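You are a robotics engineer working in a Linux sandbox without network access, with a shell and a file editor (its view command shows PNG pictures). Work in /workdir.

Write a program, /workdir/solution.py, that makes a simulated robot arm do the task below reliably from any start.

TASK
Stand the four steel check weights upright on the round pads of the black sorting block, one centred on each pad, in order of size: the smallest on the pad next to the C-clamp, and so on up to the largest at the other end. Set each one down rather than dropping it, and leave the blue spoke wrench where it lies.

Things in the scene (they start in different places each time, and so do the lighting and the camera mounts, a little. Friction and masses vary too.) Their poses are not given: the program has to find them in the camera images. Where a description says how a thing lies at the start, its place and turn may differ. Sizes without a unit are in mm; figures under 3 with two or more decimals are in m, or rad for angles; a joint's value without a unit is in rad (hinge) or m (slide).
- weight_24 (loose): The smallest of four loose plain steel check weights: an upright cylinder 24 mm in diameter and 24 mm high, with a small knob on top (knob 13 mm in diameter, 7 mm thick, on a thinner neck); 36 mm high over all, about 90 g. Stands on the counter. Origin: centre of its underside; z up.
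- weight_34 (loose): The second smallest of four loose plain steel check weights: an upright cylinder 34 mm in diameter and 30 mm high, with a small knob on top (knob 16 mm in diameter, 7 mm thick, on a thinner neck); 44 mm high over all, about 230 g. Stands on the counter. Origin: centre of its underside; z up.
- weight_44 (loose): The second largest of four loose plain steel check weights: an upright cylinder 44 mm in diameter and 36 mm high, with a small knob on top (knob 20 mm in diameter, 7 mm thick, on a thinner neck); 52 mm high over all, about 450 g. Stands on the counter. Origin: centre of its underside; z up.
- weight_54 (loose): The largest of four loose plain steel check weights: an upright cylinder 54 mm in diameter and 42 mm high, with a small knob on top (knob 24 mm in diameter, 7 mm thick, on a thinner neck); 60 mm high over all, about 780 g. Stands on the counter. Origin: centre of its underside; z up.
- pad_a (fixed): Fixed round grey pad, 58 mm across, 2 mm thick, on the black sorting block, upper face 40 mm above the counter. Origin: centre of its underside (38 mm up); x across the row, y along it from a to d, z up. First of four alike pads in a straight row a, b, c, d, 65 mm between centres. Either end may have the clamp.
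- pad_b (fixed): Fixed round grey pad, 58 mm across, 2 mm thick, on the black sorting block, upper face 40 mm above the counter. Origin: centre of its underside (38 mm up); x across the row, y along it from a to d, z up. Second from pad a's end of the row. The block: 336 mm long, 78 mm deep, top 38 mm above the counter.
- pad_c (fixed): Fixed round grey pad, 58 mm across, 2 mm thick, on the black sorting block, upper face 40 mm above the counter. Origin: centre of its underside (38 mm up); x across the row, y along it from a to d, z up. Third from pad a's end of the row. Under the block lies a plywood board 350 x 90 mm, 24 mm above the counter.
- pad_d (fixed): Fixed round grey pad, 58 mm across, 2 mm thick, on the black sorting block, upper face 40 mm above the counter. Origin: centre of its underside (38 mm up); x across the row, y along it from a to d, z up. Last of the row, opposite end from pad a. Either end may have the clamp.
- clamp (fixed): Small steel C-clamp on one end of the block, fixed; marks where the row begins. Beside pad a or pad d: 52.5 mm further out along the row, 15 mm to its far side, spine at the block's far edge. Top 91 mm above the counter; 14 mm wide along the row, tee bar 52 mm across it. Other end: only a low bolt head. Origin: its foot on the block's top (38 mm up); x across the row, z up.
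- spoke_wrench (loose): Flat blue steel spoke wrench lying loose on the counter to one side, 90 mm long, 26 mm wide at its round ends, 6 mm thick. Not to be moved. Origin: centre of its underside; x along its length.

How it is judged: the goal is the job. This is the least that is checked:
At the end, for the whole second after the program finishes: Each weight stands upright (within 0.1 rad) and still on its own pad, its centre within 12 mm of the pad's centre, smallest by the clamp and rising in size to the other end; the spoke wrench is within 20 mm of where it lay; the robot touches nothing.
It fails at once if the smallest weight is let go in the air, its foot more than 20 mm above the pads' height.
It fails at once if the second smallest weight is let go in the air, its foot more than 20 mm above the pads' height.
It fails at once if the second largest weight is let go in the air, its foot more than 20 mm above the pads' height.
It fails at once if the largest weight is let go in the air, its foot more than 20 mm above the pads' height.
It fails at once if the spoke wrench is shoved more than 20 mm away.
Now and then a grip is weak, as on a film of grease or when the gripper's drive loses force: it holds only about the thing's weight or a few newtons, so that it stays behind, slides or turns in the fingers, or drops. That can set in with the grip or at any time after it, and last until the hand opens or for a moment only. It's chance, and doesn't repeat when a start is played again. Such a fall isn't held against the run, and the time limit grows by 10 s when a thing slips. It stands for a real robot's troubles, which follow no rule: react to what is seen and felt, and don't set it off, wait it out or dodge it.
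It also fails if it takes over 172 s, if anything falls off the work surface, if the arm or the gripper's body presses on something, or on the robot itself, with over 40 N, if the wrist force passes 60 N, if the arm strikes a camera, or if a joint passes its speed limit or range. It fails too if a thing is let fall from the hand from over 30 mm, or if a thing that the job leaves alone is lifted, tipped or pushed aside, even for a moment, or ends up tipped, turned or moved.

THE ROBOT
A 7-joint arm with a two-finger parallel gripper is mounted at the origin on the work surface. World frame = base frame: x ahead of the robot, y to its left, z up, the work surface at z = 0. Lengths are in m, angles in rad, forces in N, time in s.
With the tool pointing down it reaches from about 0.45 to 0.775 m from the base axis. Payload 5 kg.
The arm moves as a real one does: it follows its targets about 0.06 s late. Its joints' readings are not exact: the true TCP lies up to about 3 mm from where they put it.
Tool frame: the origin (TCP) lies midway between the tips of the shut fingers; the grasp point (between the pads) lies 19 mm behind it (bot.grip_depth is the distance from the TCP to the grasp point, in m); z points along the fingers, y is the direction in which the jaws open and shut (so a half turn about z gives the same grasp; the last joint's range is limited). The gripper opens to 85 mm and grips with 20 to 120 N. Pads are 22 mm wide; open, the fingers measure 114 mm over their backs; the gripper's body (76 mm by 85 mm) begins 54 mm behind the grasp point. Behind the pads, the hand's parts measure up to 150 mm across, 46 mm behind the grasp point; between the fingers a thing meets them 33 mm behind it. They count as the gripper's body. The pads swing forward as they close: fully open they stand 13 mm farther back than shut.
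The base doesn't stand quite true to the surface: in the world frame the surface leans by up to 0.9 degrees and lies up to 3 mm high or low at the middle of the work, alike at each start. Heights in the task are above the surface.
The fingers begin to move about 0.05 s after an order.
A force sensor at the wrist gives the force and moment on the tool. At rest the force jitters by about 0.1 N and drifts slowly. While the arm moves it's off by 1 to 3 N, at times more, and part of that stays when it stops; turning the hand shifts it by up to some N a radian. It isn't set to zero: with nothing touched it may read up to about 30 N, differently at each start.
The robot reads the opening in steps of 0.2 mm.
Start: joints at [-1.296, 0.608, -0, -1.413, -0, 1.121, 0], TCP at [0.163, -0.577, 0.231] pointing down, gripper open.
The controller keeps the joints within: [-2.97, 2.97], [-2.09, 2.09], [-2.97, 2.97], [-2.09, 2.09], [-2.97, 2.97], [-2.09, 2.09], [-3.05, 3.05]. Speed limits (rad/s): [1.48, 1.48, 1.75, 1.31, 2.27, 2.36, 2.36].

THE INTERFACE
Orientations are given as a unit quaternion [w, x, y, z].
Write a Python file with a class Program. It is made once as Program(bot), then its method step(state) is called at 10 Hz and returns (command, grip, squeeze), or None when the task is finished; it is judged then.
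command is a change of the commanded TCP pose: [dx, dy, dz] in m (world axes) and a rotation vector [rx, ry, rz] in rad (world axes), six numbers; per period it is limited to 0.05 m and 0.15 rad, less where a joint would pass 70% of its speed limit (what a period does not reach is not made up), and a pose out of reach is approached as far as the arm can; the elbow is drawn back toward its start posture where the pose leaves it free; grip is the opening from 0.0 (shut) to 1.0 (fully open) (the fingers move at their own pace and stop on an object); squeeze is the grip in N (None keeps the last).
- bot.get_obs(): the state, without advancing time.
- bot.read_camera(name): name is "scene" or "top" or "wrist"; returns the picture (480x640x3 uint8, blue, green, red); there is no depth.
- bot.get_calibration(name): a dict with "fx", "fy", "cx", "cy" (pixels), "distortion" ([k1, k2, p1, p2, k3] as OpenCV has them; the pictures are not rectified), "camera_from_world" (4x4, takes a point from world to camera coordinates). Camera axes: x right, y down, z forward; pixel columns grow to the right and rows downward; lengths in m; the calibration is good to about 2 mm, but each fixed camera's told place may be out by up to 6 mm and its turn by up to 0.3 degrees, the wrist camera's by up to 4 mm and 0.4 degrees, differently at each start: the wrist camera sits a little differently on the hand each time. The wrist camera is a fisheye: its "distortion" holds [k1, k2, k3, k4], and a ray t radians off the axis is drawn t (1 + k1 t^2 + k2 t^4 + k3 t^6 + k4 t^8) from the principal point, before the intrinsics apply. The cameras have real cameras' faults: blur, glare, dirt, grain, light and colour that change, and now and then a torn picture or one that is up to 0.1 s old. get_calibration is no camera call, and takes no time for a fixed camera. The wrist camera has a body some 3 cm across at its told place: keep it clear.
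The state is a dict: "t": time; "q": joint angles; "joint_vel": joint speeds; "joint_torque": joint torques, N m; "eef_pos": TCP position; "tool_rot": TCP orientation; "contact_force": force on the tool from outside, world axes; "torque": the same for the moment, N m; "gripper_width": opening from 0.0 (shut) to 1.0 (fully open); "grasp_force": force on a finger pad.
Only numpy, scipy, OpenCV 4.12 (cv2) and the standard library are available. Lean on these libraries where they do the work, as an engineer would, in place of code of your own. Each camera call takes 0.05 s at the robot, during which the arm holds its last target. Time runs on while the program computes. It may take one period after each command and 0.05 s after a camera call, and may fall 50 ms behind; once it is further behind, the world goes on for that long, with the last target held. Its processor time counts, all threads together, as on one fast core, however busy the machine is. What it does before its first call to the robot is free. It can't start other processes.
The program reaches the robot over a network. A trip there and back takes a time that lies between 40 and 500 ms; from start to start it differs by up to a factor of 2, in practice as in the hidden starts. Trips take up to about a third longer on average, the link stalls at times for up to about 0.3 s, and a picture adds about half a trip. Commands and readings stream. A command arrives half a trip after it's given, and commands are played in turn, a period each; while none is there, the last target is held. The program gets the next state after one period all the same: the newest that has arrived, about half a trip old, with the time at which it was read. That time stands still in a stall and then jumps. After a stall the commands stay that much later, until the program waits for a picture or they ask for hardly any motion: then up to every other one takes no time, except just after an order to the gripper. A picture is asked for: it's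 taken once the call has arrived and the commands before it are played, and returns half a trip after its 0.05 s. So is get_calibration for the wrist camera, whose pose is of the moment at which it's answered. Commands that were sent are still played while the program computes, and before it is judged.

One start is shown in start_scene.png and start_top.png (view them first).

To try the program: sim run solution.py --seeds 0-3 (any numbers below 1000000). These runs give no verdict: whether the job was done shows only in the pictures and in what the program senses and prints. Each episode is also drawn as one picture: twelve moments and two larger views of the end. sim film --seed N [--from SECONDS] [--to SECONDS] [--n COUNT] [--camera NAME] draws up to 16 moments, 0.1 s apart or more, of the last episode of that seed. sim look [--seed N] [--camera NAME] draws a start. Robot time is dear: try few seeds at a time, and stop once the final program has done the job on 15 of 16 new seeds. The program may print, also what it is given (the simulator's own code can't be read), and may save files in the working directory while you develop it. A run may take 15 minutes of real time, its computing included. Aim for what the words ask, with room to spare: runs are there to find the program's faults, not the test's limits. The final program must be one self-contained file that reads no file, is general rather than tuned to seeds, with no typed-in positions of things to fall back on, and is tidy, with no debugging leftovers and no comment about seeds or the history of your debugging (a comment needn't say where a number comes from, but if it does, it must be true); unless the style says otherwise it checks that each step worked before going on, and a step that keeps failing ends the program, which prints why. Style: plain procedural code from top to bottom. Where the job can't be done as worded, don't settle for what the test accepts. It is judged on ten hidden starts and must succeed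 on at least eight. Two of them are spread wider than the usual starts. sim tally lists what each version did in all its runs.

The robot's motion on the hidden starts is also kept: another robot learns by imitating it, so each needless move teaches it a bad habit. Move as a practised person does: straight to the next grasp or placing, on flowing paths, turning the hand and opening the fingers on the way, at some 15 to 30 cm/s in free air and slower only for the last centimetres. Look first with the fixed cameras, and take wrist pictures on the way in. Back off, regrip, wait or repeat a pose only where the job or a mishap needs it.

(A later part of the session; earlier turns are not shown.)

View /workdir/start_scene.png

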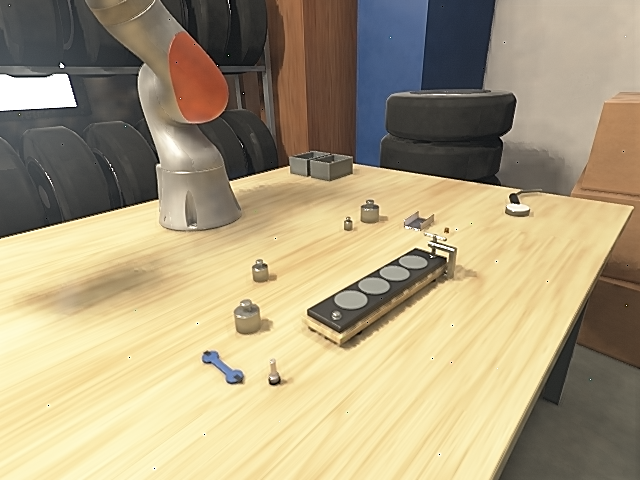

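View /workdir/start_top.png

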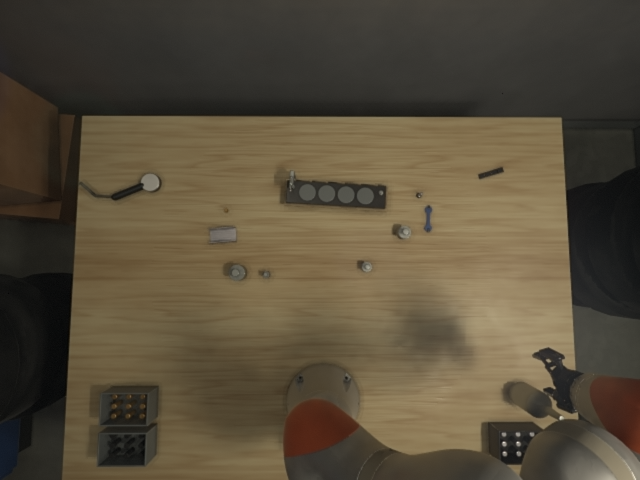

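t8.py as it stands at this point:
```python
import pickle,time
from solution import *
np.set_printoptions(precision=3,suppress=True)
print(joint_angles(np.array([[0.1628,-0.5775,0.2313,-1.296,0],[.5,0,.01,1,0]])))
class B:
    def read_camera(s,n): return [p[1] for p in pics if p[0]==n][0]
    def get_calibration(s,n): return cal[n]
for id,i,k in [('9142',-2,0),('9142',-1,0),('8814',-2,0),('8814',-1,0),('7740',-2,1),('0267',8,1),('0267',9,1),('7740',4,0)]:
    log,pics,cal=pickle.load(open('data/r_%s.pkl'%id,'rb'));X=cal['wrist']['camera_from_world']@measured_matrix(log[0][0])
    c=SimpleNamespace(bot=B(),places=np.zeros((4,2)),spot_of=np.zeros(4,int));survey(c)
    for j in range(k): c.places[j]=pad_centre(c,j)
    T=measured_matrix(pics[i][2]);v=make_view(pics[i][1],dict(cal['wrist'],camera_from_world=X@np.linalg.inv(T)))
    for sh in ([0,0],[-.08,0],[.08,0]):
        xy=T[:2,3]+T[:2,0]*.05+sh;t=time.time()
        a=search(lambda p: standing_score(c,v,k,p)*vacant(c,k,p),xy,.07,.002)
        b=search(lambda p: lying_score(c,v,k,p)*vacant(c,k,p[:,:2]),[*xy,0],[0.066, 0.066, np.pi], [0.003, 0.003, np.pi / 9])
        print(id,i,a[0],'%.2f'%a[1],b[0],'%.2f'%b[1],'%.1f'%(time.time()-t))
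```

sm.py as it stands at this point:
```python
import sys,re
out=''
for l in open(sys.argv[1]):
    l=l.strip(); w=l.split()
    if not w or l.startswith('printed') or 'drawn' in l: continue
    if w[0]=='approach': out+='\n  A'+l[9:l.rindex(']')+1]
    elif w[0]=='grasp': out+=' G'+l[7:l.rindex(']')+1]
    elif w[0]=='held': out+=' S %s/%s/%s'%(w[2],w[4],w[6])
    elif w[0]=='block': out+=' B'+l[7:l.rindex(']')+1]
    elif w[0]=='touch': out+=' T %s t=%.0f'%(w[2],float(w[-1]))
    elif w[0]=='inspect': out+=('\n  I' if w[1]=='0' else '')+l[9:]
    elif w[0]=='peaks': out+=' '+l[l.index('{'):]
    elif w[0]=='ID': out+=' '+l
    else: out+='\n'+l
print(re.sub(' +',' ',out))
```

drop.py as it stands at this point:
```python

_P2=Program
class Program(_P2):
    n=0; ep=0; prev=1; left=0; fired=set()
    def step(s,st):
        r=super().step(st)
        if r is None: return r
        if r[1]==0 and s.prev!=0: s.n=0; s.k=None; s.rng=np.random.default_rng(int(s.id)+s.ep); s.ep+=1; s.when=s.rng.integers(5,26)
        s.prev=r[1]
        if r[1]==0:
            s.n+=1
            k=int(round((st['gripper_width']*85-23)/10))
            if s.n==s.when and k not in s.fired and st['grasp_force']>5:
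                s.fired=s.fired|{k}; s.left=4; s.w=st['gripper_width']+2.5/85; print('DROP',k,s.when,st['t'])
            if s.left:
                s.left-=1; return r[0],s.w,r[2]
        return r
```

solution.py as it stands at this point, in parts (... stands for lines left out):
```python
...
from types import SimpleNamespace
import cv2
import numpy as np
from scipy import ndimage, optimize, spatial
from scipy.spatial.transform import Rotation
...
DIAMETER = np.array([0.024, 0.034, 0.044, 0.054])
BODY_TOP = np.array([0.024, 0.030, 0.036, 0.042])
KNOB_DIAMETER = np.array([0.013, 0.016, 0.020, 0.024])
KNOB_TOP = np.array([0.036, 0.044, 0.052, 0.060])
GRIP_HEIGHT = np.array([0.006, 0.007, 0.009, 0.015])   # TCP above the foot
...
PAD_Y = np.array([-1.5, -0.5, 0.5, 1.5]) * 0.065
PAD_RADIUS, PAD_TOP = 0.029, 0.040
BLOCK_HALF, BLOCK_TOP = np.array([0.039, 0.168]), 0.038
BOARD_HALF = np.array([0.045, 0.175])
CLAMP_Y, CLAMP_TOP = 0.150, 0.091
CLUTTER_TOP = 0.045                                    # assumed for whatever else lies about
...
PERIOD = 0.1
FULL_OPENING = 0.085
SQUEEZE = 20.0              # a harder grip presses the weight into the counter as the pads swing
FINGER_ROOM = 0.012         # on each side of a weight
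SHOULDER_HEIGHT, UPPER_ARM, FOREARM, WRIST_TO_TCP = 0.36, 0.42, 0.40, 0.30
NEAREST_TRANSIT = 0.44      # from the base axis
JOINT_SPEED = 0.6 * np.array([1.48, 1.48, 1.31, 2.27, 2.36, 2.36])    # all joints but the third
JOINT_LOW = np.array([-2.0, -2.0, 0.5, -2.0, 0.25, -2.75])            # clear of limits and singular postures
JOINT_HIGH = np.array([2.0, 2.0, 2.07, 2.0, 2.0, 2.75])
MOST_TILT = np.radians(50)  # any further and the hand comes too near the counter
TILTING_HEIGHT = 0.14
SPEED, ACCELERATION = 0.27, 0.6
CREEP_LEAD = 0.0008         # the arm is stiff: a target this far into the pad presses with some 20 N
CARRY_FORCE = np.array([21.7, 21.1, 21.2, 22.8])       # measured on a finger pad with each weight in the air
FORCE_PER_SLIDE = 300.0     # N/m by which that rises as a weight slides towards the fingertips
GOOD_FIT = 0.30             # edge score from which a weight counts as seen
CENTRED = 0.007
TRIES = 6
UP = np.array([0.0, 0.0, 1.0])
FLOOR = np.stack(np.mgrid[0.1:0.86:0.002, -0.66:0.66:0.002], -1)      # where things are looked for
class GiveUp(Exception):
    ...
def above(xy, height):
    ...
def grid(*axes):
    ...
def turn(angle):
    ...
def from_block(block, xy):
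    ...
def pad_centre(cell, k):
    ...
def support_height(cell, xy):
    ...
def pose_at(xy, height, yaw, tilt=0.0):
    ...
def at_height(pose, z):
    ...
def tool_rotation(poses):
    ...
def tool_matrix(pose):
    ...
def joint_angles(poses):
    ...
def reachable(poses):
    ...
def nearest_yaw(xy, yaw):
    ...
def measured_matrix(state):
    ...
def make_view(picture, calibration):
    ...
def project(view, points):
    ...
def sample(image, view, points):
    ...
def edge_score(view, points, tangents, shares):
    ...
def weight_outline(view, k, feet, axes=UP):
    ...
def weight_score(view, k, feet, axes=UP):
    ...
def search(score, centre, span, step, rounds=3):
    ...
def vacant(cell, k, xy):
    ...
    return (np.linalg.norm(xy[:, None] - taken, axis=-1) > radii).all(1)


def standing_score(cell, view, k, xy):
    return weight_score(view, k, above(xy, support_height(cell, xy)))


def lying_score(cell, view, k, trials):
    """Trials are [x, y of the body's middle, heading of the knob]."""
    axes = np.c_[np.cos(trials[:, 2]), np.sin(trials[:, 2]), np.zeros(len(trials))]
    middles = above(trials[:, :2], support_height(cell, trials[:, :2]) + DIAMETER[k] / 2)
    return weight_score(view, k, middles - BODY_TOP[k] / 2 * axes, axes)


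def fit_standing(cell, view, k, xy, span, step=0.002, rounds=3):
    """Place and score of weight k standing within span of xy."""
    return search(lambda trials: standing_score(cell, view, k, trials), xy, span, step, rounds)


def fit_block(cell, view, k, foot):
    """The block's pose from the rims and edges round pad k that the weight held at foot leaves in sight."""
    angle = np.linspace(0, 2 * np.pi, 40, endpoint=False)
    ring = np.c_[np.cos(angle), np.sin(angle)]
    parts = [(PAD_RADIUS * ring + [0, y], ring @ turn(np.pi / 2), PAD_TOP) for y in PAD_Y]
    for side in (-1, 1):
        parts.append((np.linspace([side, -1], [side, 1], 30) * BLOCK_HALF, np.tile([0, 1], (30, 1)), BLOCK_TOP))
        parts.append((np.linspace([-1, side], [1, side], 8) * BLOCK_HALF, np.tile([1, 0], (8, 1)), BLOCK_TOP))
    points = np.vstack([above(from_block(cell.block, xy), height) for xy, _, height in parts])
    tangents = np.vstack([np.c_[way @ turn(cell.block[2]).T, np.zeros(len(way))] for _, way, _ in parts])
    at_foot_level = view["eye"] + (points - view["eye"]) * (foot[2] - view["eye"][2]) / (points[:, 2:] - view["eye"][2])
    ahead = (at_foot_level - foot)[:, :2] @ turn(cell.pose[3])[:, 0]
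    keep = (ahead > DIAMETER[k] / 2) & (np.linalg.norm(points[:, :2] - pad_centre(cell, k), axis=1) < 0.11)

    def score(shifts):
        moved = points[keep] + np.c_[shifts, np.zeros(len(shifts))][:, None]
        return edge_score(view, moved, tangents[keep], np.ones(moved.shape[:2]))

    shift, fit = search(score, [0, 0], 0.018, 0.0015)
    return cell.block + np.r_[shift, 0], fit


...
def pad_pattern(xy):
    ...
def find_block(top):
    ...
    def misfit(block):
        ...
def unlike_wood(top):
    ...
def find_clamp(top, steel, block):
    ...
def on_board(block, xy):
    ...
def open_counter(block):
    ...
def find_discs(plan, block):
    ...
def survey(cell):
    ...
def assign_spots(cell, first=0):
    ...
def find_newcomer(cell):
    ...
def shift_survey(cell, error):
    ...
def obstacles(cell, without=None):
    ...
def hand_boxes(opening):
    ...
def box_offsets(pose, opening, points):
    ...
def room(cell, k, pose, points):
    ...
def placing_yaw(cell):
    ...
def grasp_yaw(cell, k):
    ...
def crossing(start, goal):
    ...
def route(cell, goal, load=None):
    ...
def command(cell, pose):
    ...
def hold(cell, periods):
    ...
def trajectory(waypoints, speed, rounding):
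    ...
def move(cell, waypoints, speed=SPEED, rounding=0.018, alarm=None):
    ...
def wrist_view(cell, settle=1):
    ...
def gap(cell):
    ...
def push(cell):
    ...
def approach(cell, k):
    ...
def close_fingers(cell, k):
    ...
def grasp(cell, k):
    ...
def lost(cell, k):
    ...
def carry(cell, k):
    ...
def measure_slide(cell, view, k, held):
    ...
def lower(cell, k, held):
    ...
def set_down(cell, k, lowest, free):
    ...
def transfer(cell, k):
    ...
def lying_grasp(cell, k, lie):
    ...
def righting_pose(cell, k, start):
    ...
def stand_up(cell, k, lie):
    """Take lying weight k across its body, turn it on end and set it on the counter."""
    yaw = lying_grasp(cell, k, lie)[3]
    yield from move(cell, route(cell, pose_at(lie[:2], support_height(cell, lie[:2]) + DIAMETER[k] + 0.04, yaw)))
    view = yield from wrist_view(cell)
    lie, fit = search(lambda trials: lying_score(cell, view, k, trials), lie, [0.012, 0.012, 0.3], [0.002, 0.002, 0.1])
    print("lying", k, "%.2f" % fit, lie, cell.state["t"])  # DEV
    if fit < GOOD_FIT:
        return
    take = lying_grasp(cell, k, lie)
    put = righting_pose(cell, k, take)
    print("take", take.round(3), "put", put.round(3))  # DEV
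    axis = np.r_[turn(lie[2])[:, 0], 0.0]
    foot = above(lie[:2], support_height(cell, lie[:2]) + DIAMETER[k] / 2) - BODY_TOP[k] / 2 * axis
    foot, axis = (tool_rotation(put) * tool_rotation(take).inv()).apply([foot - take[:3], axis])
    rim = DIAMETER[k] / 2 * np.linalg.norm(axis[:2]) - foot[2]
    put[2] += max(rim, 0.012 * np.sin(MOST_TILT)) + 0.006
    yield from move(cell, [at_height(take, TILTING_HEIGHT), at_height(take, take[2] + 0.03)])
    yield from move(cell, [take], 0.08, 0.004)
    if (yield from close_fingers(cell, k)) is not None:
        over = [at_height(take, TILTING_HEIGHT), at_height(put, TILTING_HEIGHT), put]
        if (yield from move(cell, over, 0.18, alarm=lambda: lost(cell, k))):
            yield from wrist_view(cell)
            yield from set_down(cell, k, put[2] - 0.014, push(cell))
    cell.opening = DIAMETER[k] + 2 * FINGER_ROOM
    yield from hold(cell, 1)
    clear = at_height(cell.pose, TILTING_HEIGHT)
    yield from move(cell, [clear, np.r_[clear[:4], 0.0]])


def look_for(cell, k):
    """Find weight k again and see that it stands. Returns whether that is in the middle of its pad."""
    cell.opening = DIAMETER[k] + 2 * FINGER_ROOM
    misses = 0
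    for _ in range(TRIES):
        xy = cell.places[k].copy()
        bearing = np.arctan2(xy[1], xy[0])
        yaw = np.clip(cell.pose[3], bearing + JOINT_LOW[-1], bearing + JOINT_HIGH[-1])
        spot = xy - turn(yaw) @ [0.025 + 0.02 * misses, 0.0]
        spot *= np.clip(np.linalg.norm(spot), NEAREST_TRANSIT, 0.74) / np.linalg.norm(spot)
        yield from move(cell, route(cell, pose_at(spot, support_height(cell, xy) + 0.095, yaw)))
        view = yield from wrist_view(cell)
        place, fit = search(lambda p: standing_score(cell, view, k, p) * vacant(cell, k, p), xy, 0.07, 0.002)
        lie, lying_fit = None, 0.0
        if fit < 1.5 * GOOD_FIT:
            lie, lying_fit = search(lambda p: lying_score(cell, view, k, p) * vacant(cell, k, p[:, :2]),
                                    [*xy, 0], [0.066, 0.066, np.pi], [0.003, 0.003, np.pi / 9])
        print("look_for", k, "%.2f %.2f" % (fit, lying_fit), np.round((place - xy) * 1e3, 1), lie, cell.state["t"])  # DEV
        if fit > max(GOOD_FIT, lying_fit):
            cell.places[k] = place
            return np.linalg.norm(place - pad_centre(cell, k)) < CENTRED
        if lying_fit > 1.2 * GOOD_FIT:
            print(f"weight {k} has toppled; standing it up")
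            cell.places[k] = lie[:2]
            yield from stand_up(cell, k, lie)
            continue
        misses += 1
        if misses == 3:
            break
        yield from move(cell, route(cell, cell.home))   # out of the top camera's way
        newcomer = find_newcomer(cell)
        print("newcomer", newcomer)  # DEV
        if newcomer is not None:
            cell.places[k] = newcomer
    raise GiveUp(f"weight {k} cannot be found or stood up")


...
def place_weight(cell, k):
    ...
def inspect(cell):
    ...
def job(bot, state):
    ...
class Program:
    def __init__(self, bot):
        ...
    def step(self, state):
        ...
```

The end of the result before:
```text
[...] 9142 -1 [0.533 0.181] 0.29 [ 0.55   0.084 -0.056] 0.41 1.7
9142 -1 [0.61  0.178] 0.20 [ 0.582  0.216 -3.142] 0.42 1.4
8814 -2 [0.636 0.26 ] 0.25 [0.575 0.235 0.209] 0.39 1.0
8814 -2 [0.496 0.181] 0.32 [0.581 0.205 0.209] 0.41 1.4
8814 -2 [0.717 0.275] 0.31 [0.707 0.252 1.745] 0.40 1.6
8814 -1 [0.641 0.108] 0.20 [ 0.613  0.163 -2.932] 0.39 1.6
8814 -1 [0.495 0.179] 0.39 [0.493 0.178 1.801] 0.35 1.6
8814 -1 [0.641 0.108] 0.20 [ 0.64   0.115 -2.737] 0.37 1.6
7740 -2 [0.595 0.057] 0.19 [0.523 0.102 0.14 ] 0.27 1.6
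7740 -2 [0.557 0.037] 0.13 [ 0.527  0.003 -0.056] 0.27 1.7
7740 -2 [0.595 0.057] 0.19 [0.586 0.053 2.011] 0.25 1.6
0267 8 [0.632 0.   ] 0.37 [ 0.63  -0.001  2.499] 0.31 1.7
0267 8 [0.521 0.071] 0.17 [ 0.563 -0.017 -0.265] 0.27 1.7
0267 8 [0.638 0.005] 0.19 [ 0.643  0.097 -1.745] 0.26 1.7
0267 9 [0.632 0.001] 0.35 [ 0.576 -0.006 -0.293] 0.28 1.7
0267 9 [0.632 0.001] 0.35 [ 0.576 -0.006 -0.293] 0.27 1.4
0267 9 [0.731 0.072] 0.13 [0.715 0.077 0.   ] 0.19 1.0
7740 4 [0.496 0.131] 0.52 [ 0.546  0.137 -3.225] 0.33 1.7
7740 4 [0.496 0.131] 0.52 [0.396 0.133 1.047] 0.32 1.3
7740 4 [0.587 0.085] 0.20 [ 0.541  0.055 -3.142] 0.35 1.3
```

```bash
cd /workdir; cat > t9.py <<'E'
import pickle,time
from solution import *
ims=[]
for id,i,k,g in [('9142',-2,0,[.533,.182]),('9142',-1,0,[.533,.182]),('8814',-2,0,[.495,.18]),('8814',-1,0,[.495,.18])]:
    log,pics,cal=pickle.load(open('data/r_%s.pkl'%id,'rb'));X=cal['wrist']['camera_from_world']@measured_matrix(log[0][0])
    c=SimpleNamespace(block=np.array([9,9,0]))
    T=measured_matrix(pics[i][2]);v=make_view(pics[i][1],dict(cal['wrist'],camera_from_world=X@np.linalg.inv(T)))
    b,s=search(lambda p: lying_score(c,v,k,p),[*g,0],[0.015, 0.015, np.pi], [0.001, 0.001, .1]);print(b,s)
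    ax=np.array([[np.cos(b[2]),np.sin(b[2]),0]]);P,_,W=weight_outline(v,k,above(b[None,:2],.012)-.012*ax,ax);uv=project(v,P)[0]
    x,y=uv.mean(0).astype(int)-30;im=cv2.resize(pics[i][1][y:y+60,x:x+60],None,fx=8,fy=8,interpolation=cv2.INTER_CUBIC)
    for p,w in zip(uv,W[0]):
        if w>0: cv2.circle(im,tuple(((p-[x,y]+.5)*8).astype(int).tolist()),2,(0,0,255),-1)
    ims.append(im)
cv2.imwrite('pics/m.png',np.hstack(ims))
E
python3 t9.py; sim film --seed 22 --from 22.8 --to 26 --n 12 --camera scene
```

View /workdir/pics/m.png

```text
[0.5484  0.18984 1.76   ] 0.25101936
[ 0.5332   0.18356 -1.672  ] 0.326302
[ 0.49444  0.17816 -2.984  ] 0.3612185
[ 0.49424  0.17944 -2.94   ] 0.4012983
picture: /workdir/pics/part_0_22.png
```

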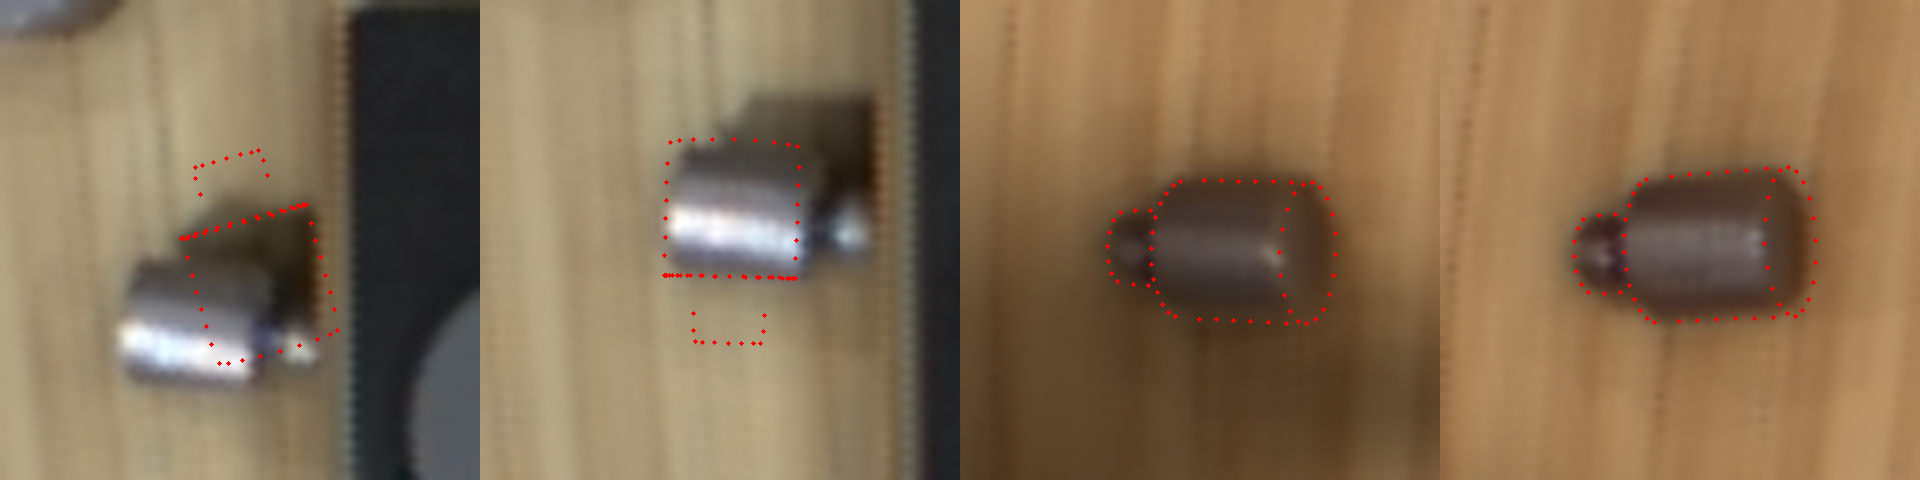

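```bash
cd /workdir; python3 - <<'E'
s=open('solution.py').read()
def rep(a,b,n=1):
    global s
    assert s.count(a)==n,(s.count(a),a); s=s.replace(a,b)
def section(a,b,new):
    global s
    i=s.index(a);j=s.index(b,i); s=s[:i]+new+s[j:]
section('def lying_score','def fit_standing','')
rep('def fit_block','''def fit_lying(cell, view, k, xy):
    """Weight k lying on the counter near xy, as [x, y of its body's middle, heading of its knob], or None."""
    radius, body, half = DIAMETER[k] / 2, BODY_TOP[k], round((KNOB_TOP[k] - BODY_TOP[k] / 2 + 0.008) / 0.001)
    floor = xy + grid(*[np.arange(-80 - half, 81 + half) * 0.001] * 2)
    plan = sample(view["blueness"], view, above(floor, radius))
    places = floor[half:-half, half:-half].reshape(-1, 2)
    allowed = vacant(cell, k, places) & ~on_board(cell.block, places)
    allowed &= spatial.cKDTree(cell.clutter).query(places, distance_upper_bound=0.01)[0] > 0.008
    window = grid(*[np.arange(-half, half + 1) * 0.001] * 2)

    def match(shape):
        near = cv2.dilate(shape.astype(np.uint8), cv2.getStructuringElement(cv2.MORPH_ELLIPSE, (13, 13)))
        template = cv2.GaussianBlur(shape.astype(np.float32), (0, 0), 1.2)
        scores = cv2.matchTemplate(plan, template, cv2.TM_CCOEFF_NORMED, mask=near.astype(np.float32))
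        scores = np.nan_to_num(scores.ravel(), posinf=0.0) * allowed
        return scores.max(), *places[scores.argmax()]

    options = []
    for heading in np.radians(np.arange(0, 360, 10)):
        along, across = np.moveaxis(window @ turn(heading), -1, 0)
        knob = (np.abs(along - KNOB_TOP[k] + body / 2 + 0.0035) < 0.0035) & (np.abs(across) < KNOB_DIAMETER[k] / 2)
        neck = (along > 0) & (along < KNOB_TOP[k] - body / 2) & (np.abs(across) < KNOB_DIAMETER[k] / 4)
        options.append((*match((np.abs(along) < body / 2) & (np.abs(across) < radius) | knob | neck), heading))
    fit, *lie = max(options)
    standing = match(np.linalg.norm(window, axis=-1) < 1.08 * radius)[0]
    print("   lying %.2f disc %.2f" % (fit, standing), np.round(lie, 3))  # DEV
    return np.array(lie) if fit > max(0.6, standing) else None


def fit_block''')
section('    yaw = lying_grasp(cell, k, lie)[3]','    take = lying_grasp','')
rep('''    yield from move(cell, [at_height(take, TILTING_HEIGHT), at_height(take, take[2] + 0.03)])
    yield from move(cell, [take], 0.08, 0.004)
''','''    yield from move(cell, [at_height(cell.pose, TILTING_HEIGHT), np.r_[take[:2], TILTING_HEIGHT, take[3], 0.0],
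                           at_height(take, TILTING_HEIGHT - 0.02), take], 0.15, 0.012)
''')
section('        spot = xy - turn(yaw)','        misses += 1','''        spot = xy - turn(yaw) @ np.linalg.inv(cell.camera_from_tool)[:2, 3]      # the camera straight over it
        spot *= np.clip(np.linalg.norm(spot), NEAREST_TRANSIT, 0.74) / np.linalg.norm(spot)
        yield from move(cell, route(cell, pose_at(spot, support_height(cell, xy) + 0.085, yaw)))
        view = yield from wrist_view(cell)
        place, fit = search(lambda p: standing_score(cell, view, k, p) * vacant(cell, k, p), xy, 0.08, 0.002)
        lie = fit_lying(cell, view, k, xy) if fit < 1.5 * GOOD_FIT else None
        print("look_for", k, "%.2f" % fit, np.round((place - xy) * 1e3, 1), lie, cell.state["t"])  # DEV
        if lie is not None or fit > GOOD_FIT:
            cell.places[k] = place if lie is None else lie[:2]
            if np.linalg.norm(cell.places[k] - xy) > 0.04:      # seen at a slant, lying and standing look alike
                continue
            if lie is None:
                return np.linalg.norm(place - pad_centre(cell, k)) < CENTRED
            print(f"weight {k} has toppled; standing it up")
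            yield from stand_up(cell, k, lie)
            continue
''')
rep('''    misses = 0
    for _ in range(TRIES):''','''    misses = 0
    for _ in range(2 * TRIES):''')
open('solution.py','w').write(s)
t=open('t8.py').read()
t=t[:t.index("        b=search")]+"        b=fit_lying(c,v,k,xy)\n        print(id,i,a[0],'%.2f'%a[1],b,'%.1f'%(time.time()-t))\n"
open('t8.py','w').write(t)
E
python3 t8.py | paste - - 
```

View /workdir/pics/part_0_22.png

```text
[[-1.296  0.607  1.413  0.     1.122 -0.   ]	 [ 0.     0.79   1.823  0.     0.528 -1.   ]]
   lying 0.85 disc 0.76 [0.533 0.181 6.109]	9142 -2 [0.533 0.182] 0.27 [0.533 0.181 6.109] 0.9
   lying 0.85 disc 0.76 [0.533 0.181 6.109]	9142 -2 [0.533 0.182] 0.27 [0.533 0.181 6.109] 0.8
   lying 0.69 disc 0.70 [0.629 0.264 5.76 ]	9142 -2 [0.676 0.214] 0.30 None 0.9
   lying 0.86 disc 0.76 [0.533 0.182 6.109]	9142 -1 [0.533 0.181] 0.29 [0.533 0.182 6.109] 0.8
   lying 0.86 disc 0.76 [0.533 0.182 6.109]	9142 -1 [0.533 0.181] 0.29 [0.533 0.182 6.109] 0.8
   lying 0.67 disc 0.62 [0.672 0.161 1.571]	9142 -1 [0.61  0.178] 0.20 [0.672 0.161 1.571] 0.9
   lying 0.62 disc 0.56 [0.597 0.292 1.571]	8814 -2 [0.636 0.26 ] 0.25 [0.597 0.292 1.571] 0.9
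   lying 0.86 disc 0.81 [0.491 0.178 3.316]	8814 -2 [0.496 0.181] 0.32 [0.491 0.178 3.316] 0.6
   lying 0.74 disc 0.78 [0.727 0.277 3.142]	8814 -2 [0.717 0.275] 0.31 None 0.6
   lying 0.57 disc 0.50 [0.53  0.133 1.92 ]	8814 -1 [0.641 0.108] 0.20 None 0.8
   lying 0.81 disc 0.74 [0.49  0.181 3.491]	8814 -1 [0.495 0.179] 0.39 [0.49  0.181 3.491] 0.7
   lying 0.56 disc 0.50 [0.595 0.136 1.571]	8814 -1 [0.641 0.108] 0.20 None 0.6
   lying 0.53 disc 0.46 [ 0.511 -0.046  2.967]	7740 -2 [0.595 0.057] 0.19 None 0.6
   lying 0.54 disc 0.49 [0.49  0.075 0.   ]	7740 -2 [0.557 0.037] 0.13 None 0.6
   lying 0.49 disc 0.48 [0.682 0.096 4.538]	7740 -2 [0.595 0.057] 0.19 None 0.6
   lying 0.59 disc 0.52 [0.581 0.108 4.712]	0267 8 [0.632 0.   ] 0.37 None 0.8
   lying 0.59 disc 0.52 [0.581 0.108 4.712]	0267 8 [0.521 0.071] 0.17 None 0.6
   lying 0.53 disc 0.48 [0.736 0.068 3.142]	0267 8 [0.638 0.005] 0.19 None 0.6
   lying 0.63 disc 0.56 [0.581 0.113 4.712]	0267 9 [0.632 0.001] 0.35 [0.581 0.113 4.712] 0.6
   lying 0.63 disc 0.56 [0.581 0.113 4.712]	0267 9 [0.632 0.001] 0.35 [0.581 0.113 4.712] 0.6
   lying 0.54 disc 0.48 [0.736 0.069 3.142]	0267 9 [0.731 0.072] 0.13 None 0.6
   lying 0.83 disc 0.96 [0.495 0.133 3.316]	7740 4 [0.496 0.131] 0.52 None 0.6
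   lying 0.83 disc 0.96 [0.495 0.133 3.316]	7740 4 [0.496 0.131] 0.52 None 0.6
   lying 0.52 disc 0.47 [0.528 0.189 4.712]	7740 4 [0.587 0.085] 0.20 None 0.6
```

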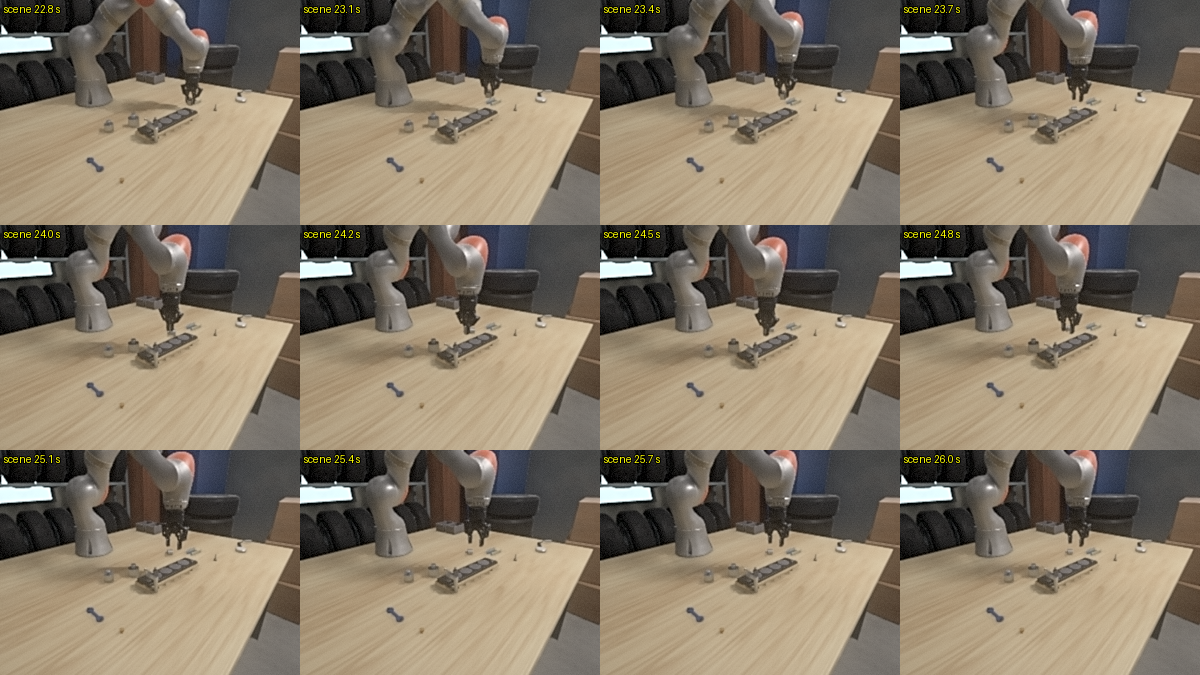

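```bash
cd /workdir; sed -i 's/fit > max(0.6, standing)/fit > max(0.75, standing)/' solution.py; sed -i 's/s.left=4/s.left=3/; s/integers(5,26)/integers(7,16)/' drop.py; cat solution.py rec.py drop.py > devd.py; sim run devd.py --seeds 20-23 > o.txt; python3 sm.py o.txt
```

```text

seed 20: ran (12.19 s, 0.6 s of it while the program computed) {'wrist_N': 6.98, 'joint_speed': 0.57} ID 9142
 A0 [0.47 0.26 0.19 0.17] [0.9 4.8] G 0.44 [-0.4 -1. ]
DROP 0 9 7.8583
weight 0 was not held, or not felt on its pad
lying 0.90 disc 0.84 [0.432 0.198 3.142]
look_for 0 0.32 [ 3.2 -8.8] [0.43170256 0.1984412 3.14159265] 10.5417
weight 0 has toppled; standing it up
stopped: weight 0 lies where the hand cannot take it
seed 21: ran (12.02 s, 0.43 s of it while the program computed) {'wrist_N': 4.03, 'joint_speed': 0.59} ID 8814
 A0 [0.56 0.34 0.25 0.2 ] [-6.3 -3.5] G 0.36 [-1.8 -0.4]
DROP 0 8 7.6333
weight 0 was not held, or not felt on its pad
lying 0.84 disc 0.77 [0.492 0.181 3.491]
look_for 0 0.30 [-12. -4.3] [0.49189111 0.18146448 3.4906585 ] 10.4583
weight 0 has toppled; standing it up
stopped: weight 0 lies where the hand cannot take it
seed 22: ran (102.09 s, 2.19 s of it while the program computed) {'wrist_N': 22.43, 'joint_speed': 0.58} ID 7740
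 A0 [0.54 0.27 0.23 0.19] [0. 4.] G 0.38 [ 0. -1.4]
DROP 0 10 7.95
weight 0 was not held, or not felt on its pad
look_for 0 0.52 [ 16.5 -38.5] None 11.1833
look_for 0 0.47 [0. 0.8] None 12.6167
 A0 [0.47 0.19 0.21 0.16] [-1.5 -2.3] G 0.35 [ 0. -1.4]
weight 0 was not held, or not felt on its pad
look_for 0 0.48 [-0.8 0. ] None 19.3667
 A0 [0.46 0.21 0.25 0.15] [ 1.2 -0.8] G 0.34 [-0.6 -1.2] S -0.4/-0.1/0.29 B 0.54 [-0.6 0.6] T -0.1 t=27
 A1 [0.3 0.5 0.25 0.19] [-0.9 -0.5] G 0.45 [ 0.6 -1.2]
DROP 1 14 33.2333
weight 1 was not held, or not felt on its pad
lying 0.81 disc 0.74 [0.502 0.119 2.793]
look_for 1 0.28 [-58. -45.7] [0.50204078 0.11888446 2.7925268 ] 36.4417
lying 0.83 disc 0.80 [0.509 0.115 2.967]
look_for 1 0.31 [ 7.3 -4.4] [0.50904078 0.11488446 2.96705973] 38.2
weight 1 has toppled; standing it up
take [ 0.506 0.115 0.011 -0.175 -0.209] put [ 0.466 0.195 -0. -1.745 0.873] T 11.1 t=47
look_for 1 0.57 [-10.3 -17.5] None 51.1917
 A1 [0.3 0.41 0.27 0.17] [ 7.7 -2.9] G 0.43 [-1.2 -0.8] S 0.7/-1.6/0.32 B 0.54 [-4.5 0.4] T 0.1 t=59
 A2 [0.28 0.35 0.55 0.27] [2. 0.5] G 0.46 [-0.2 -0.8]
DROP 2 9 64.1917
weight 2 was not held, or not felt on its pad
look_for 2 0.48 [-4.8 18.5] None 67.4167
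 A2 [0.27 0.31 0.51 0.25] [ 4.8 -0.8] G 0.49 [-0.2 -1. ] S 0.5/-0.2/0.38 B 0.55 [-0.2 -0.7] T -0.2 t=76
 A3 [0.38 0.3 0.27 0.51] [3.7 0. ] G 0.60 [ 0.6 -1.2]
DROP 3 9 80.925
weight 3 was not held, or not felt on its pad
look_for 3 0.54 [ 3.2 14.8] None 83.9417
 A3 [0.31 0.25 0.3 0.5 ] [ 7.2 -1.5] G 0.57 [ 0.2 -0.6] S 4.8/41.6/0.42 B 0.50 [-3. 1.1] T 3.2 t=95
 I 0.47 [-14.3 2.5] 0.57 [-12. 2.] 0.52 [-4. -1.6] 0.51 [-0.3 -1.1]
lying 0.71 disc 0.66 [ 0.613 -0.135 5.934]
look_for 0 0.39 [-7.5 2. ] None 98.9167
look_for 1 0.47 [-8.2 2. ] None 100.5417
seed 23: ran (127.17 s, 2.03 s of it while the program computed) {'wrist_N': 20.94, 'joint_speed': 0.59} ID 0267
 A0 [0.43 0.26 0.15 0.12] [-1.7 4. ] G 0.38 [-1.8 -0.8]
DROP 0 12 8.175 S 16.9/-72.3/0.02 B 0.62 [ 0.9 -0.2]
weight 0 was not held, or not felt on its pad
lying 0.82 disc 0.77 [0.539 0.069 2.793]
look_for 0 0.34 [-48.8 1.5] [0.53927707 0.06855744 2.7925268 ] 10.975
lying 0.71 disc 0.69 [0.542 0.072 2.967]
look_for 0 0.26 [2.7 0.9] None 12.55
newcomer [0.54 0.066]
lying 0.77 disc 0.77 [0.54 0.071 2.793]
look_for 0 0.26 [0. 6.3] [0.54 0.071 2.7925268] 21.1583
weight 0 has toppled; standing it up
take [ 0.537 0.072 0.01 -0.349 -0.209] put [ 0.457 0.112 -0. 0.698 0.873] T 5.1 t=33
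look_for 0 0.54 [10.3 8. ] None 37.1667
 A0 [0.46 0.25 0.2 0.1 ] [ 1.2 -0.3] G 0.40 [-1. -1.] S 0.3/0.4/0.35 B 0.61 [0. 0.] T -0.2 t=45
 A1 [0.32 0.47 0.25 0.19] [ 0.5 -2.3] G 0.45 [ 0.2 -0.8]
DROP 1 12 50.625
weight 1 was not held, or not felt on its pad
lying 0.73 disc 0.67 [0.537 0.152 3.142]
look_for 1 0.26 [-30. -35.7] None 53.75
newcomer [0.54 0.148]
lying 0.79 disc 0.77 [0.538 0.157 3.316]
look_for 1 0.28 [-2.3 7.7] [0.538 0.157 3.31612558] 62.975
weight 1 has toppled; standing it up
take [ 0.535 0.156 0.012 0.175 -0.209] put [ 0.495 0.156 -0. 0.698 0.873] T 4.4 t=77
look_for 1 0.51 [17.5 8. ] None 80.75
 A1 [0.33 0.47 0.23 0.17] [ 0.5 -0.8] G 0.44 [-0.4 -0.8] S -0.3/1.0/0.40 B 0.74 [0.4 0.9] T 0.0 t=89
 A2 [0.34 0.36 0.61 0.33] [0.8 0.8] G 0.51 [ 0.3 -0.8]
DROP 2 8 94.6583
weight 2 was not held, or not felt on its pad
look_for 2 0.53 [ 0. 10.3] None 98.1417
 A2 [0.35 0.38 0.62 0.32] [-2.3 -1.1] G 0.56 [-0.2 -1. ] S -0.6/-0.7/0.44 B 0.72 [ 0.9 -0.4] T 0.0 t=106
 A3 [0.26 0.27 0.33 0.6 ] [-1.5 0.3] G 0.58 [-0.6 -1.2]
DROP 3 8 111.6083
weight 3 was not held, or not felt on its pad
look_for 3 0.52 [ 6.2 -1.8] None 114.5083
 A3 [0.24 0.3 0.32 0.6 ] [-4.3 1.2] G 0.59 [-0.8 -1.2] S -1.1/-1.0/0.52 B 0.74 [ 2.6 -0.2] T 0.3 t=124
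 I 0.44 [0.8 1.7] 0.53 [0.3 3.2] 0.56 [0.5 2.3] 0.50 [0.3 0.8]
4 run
```

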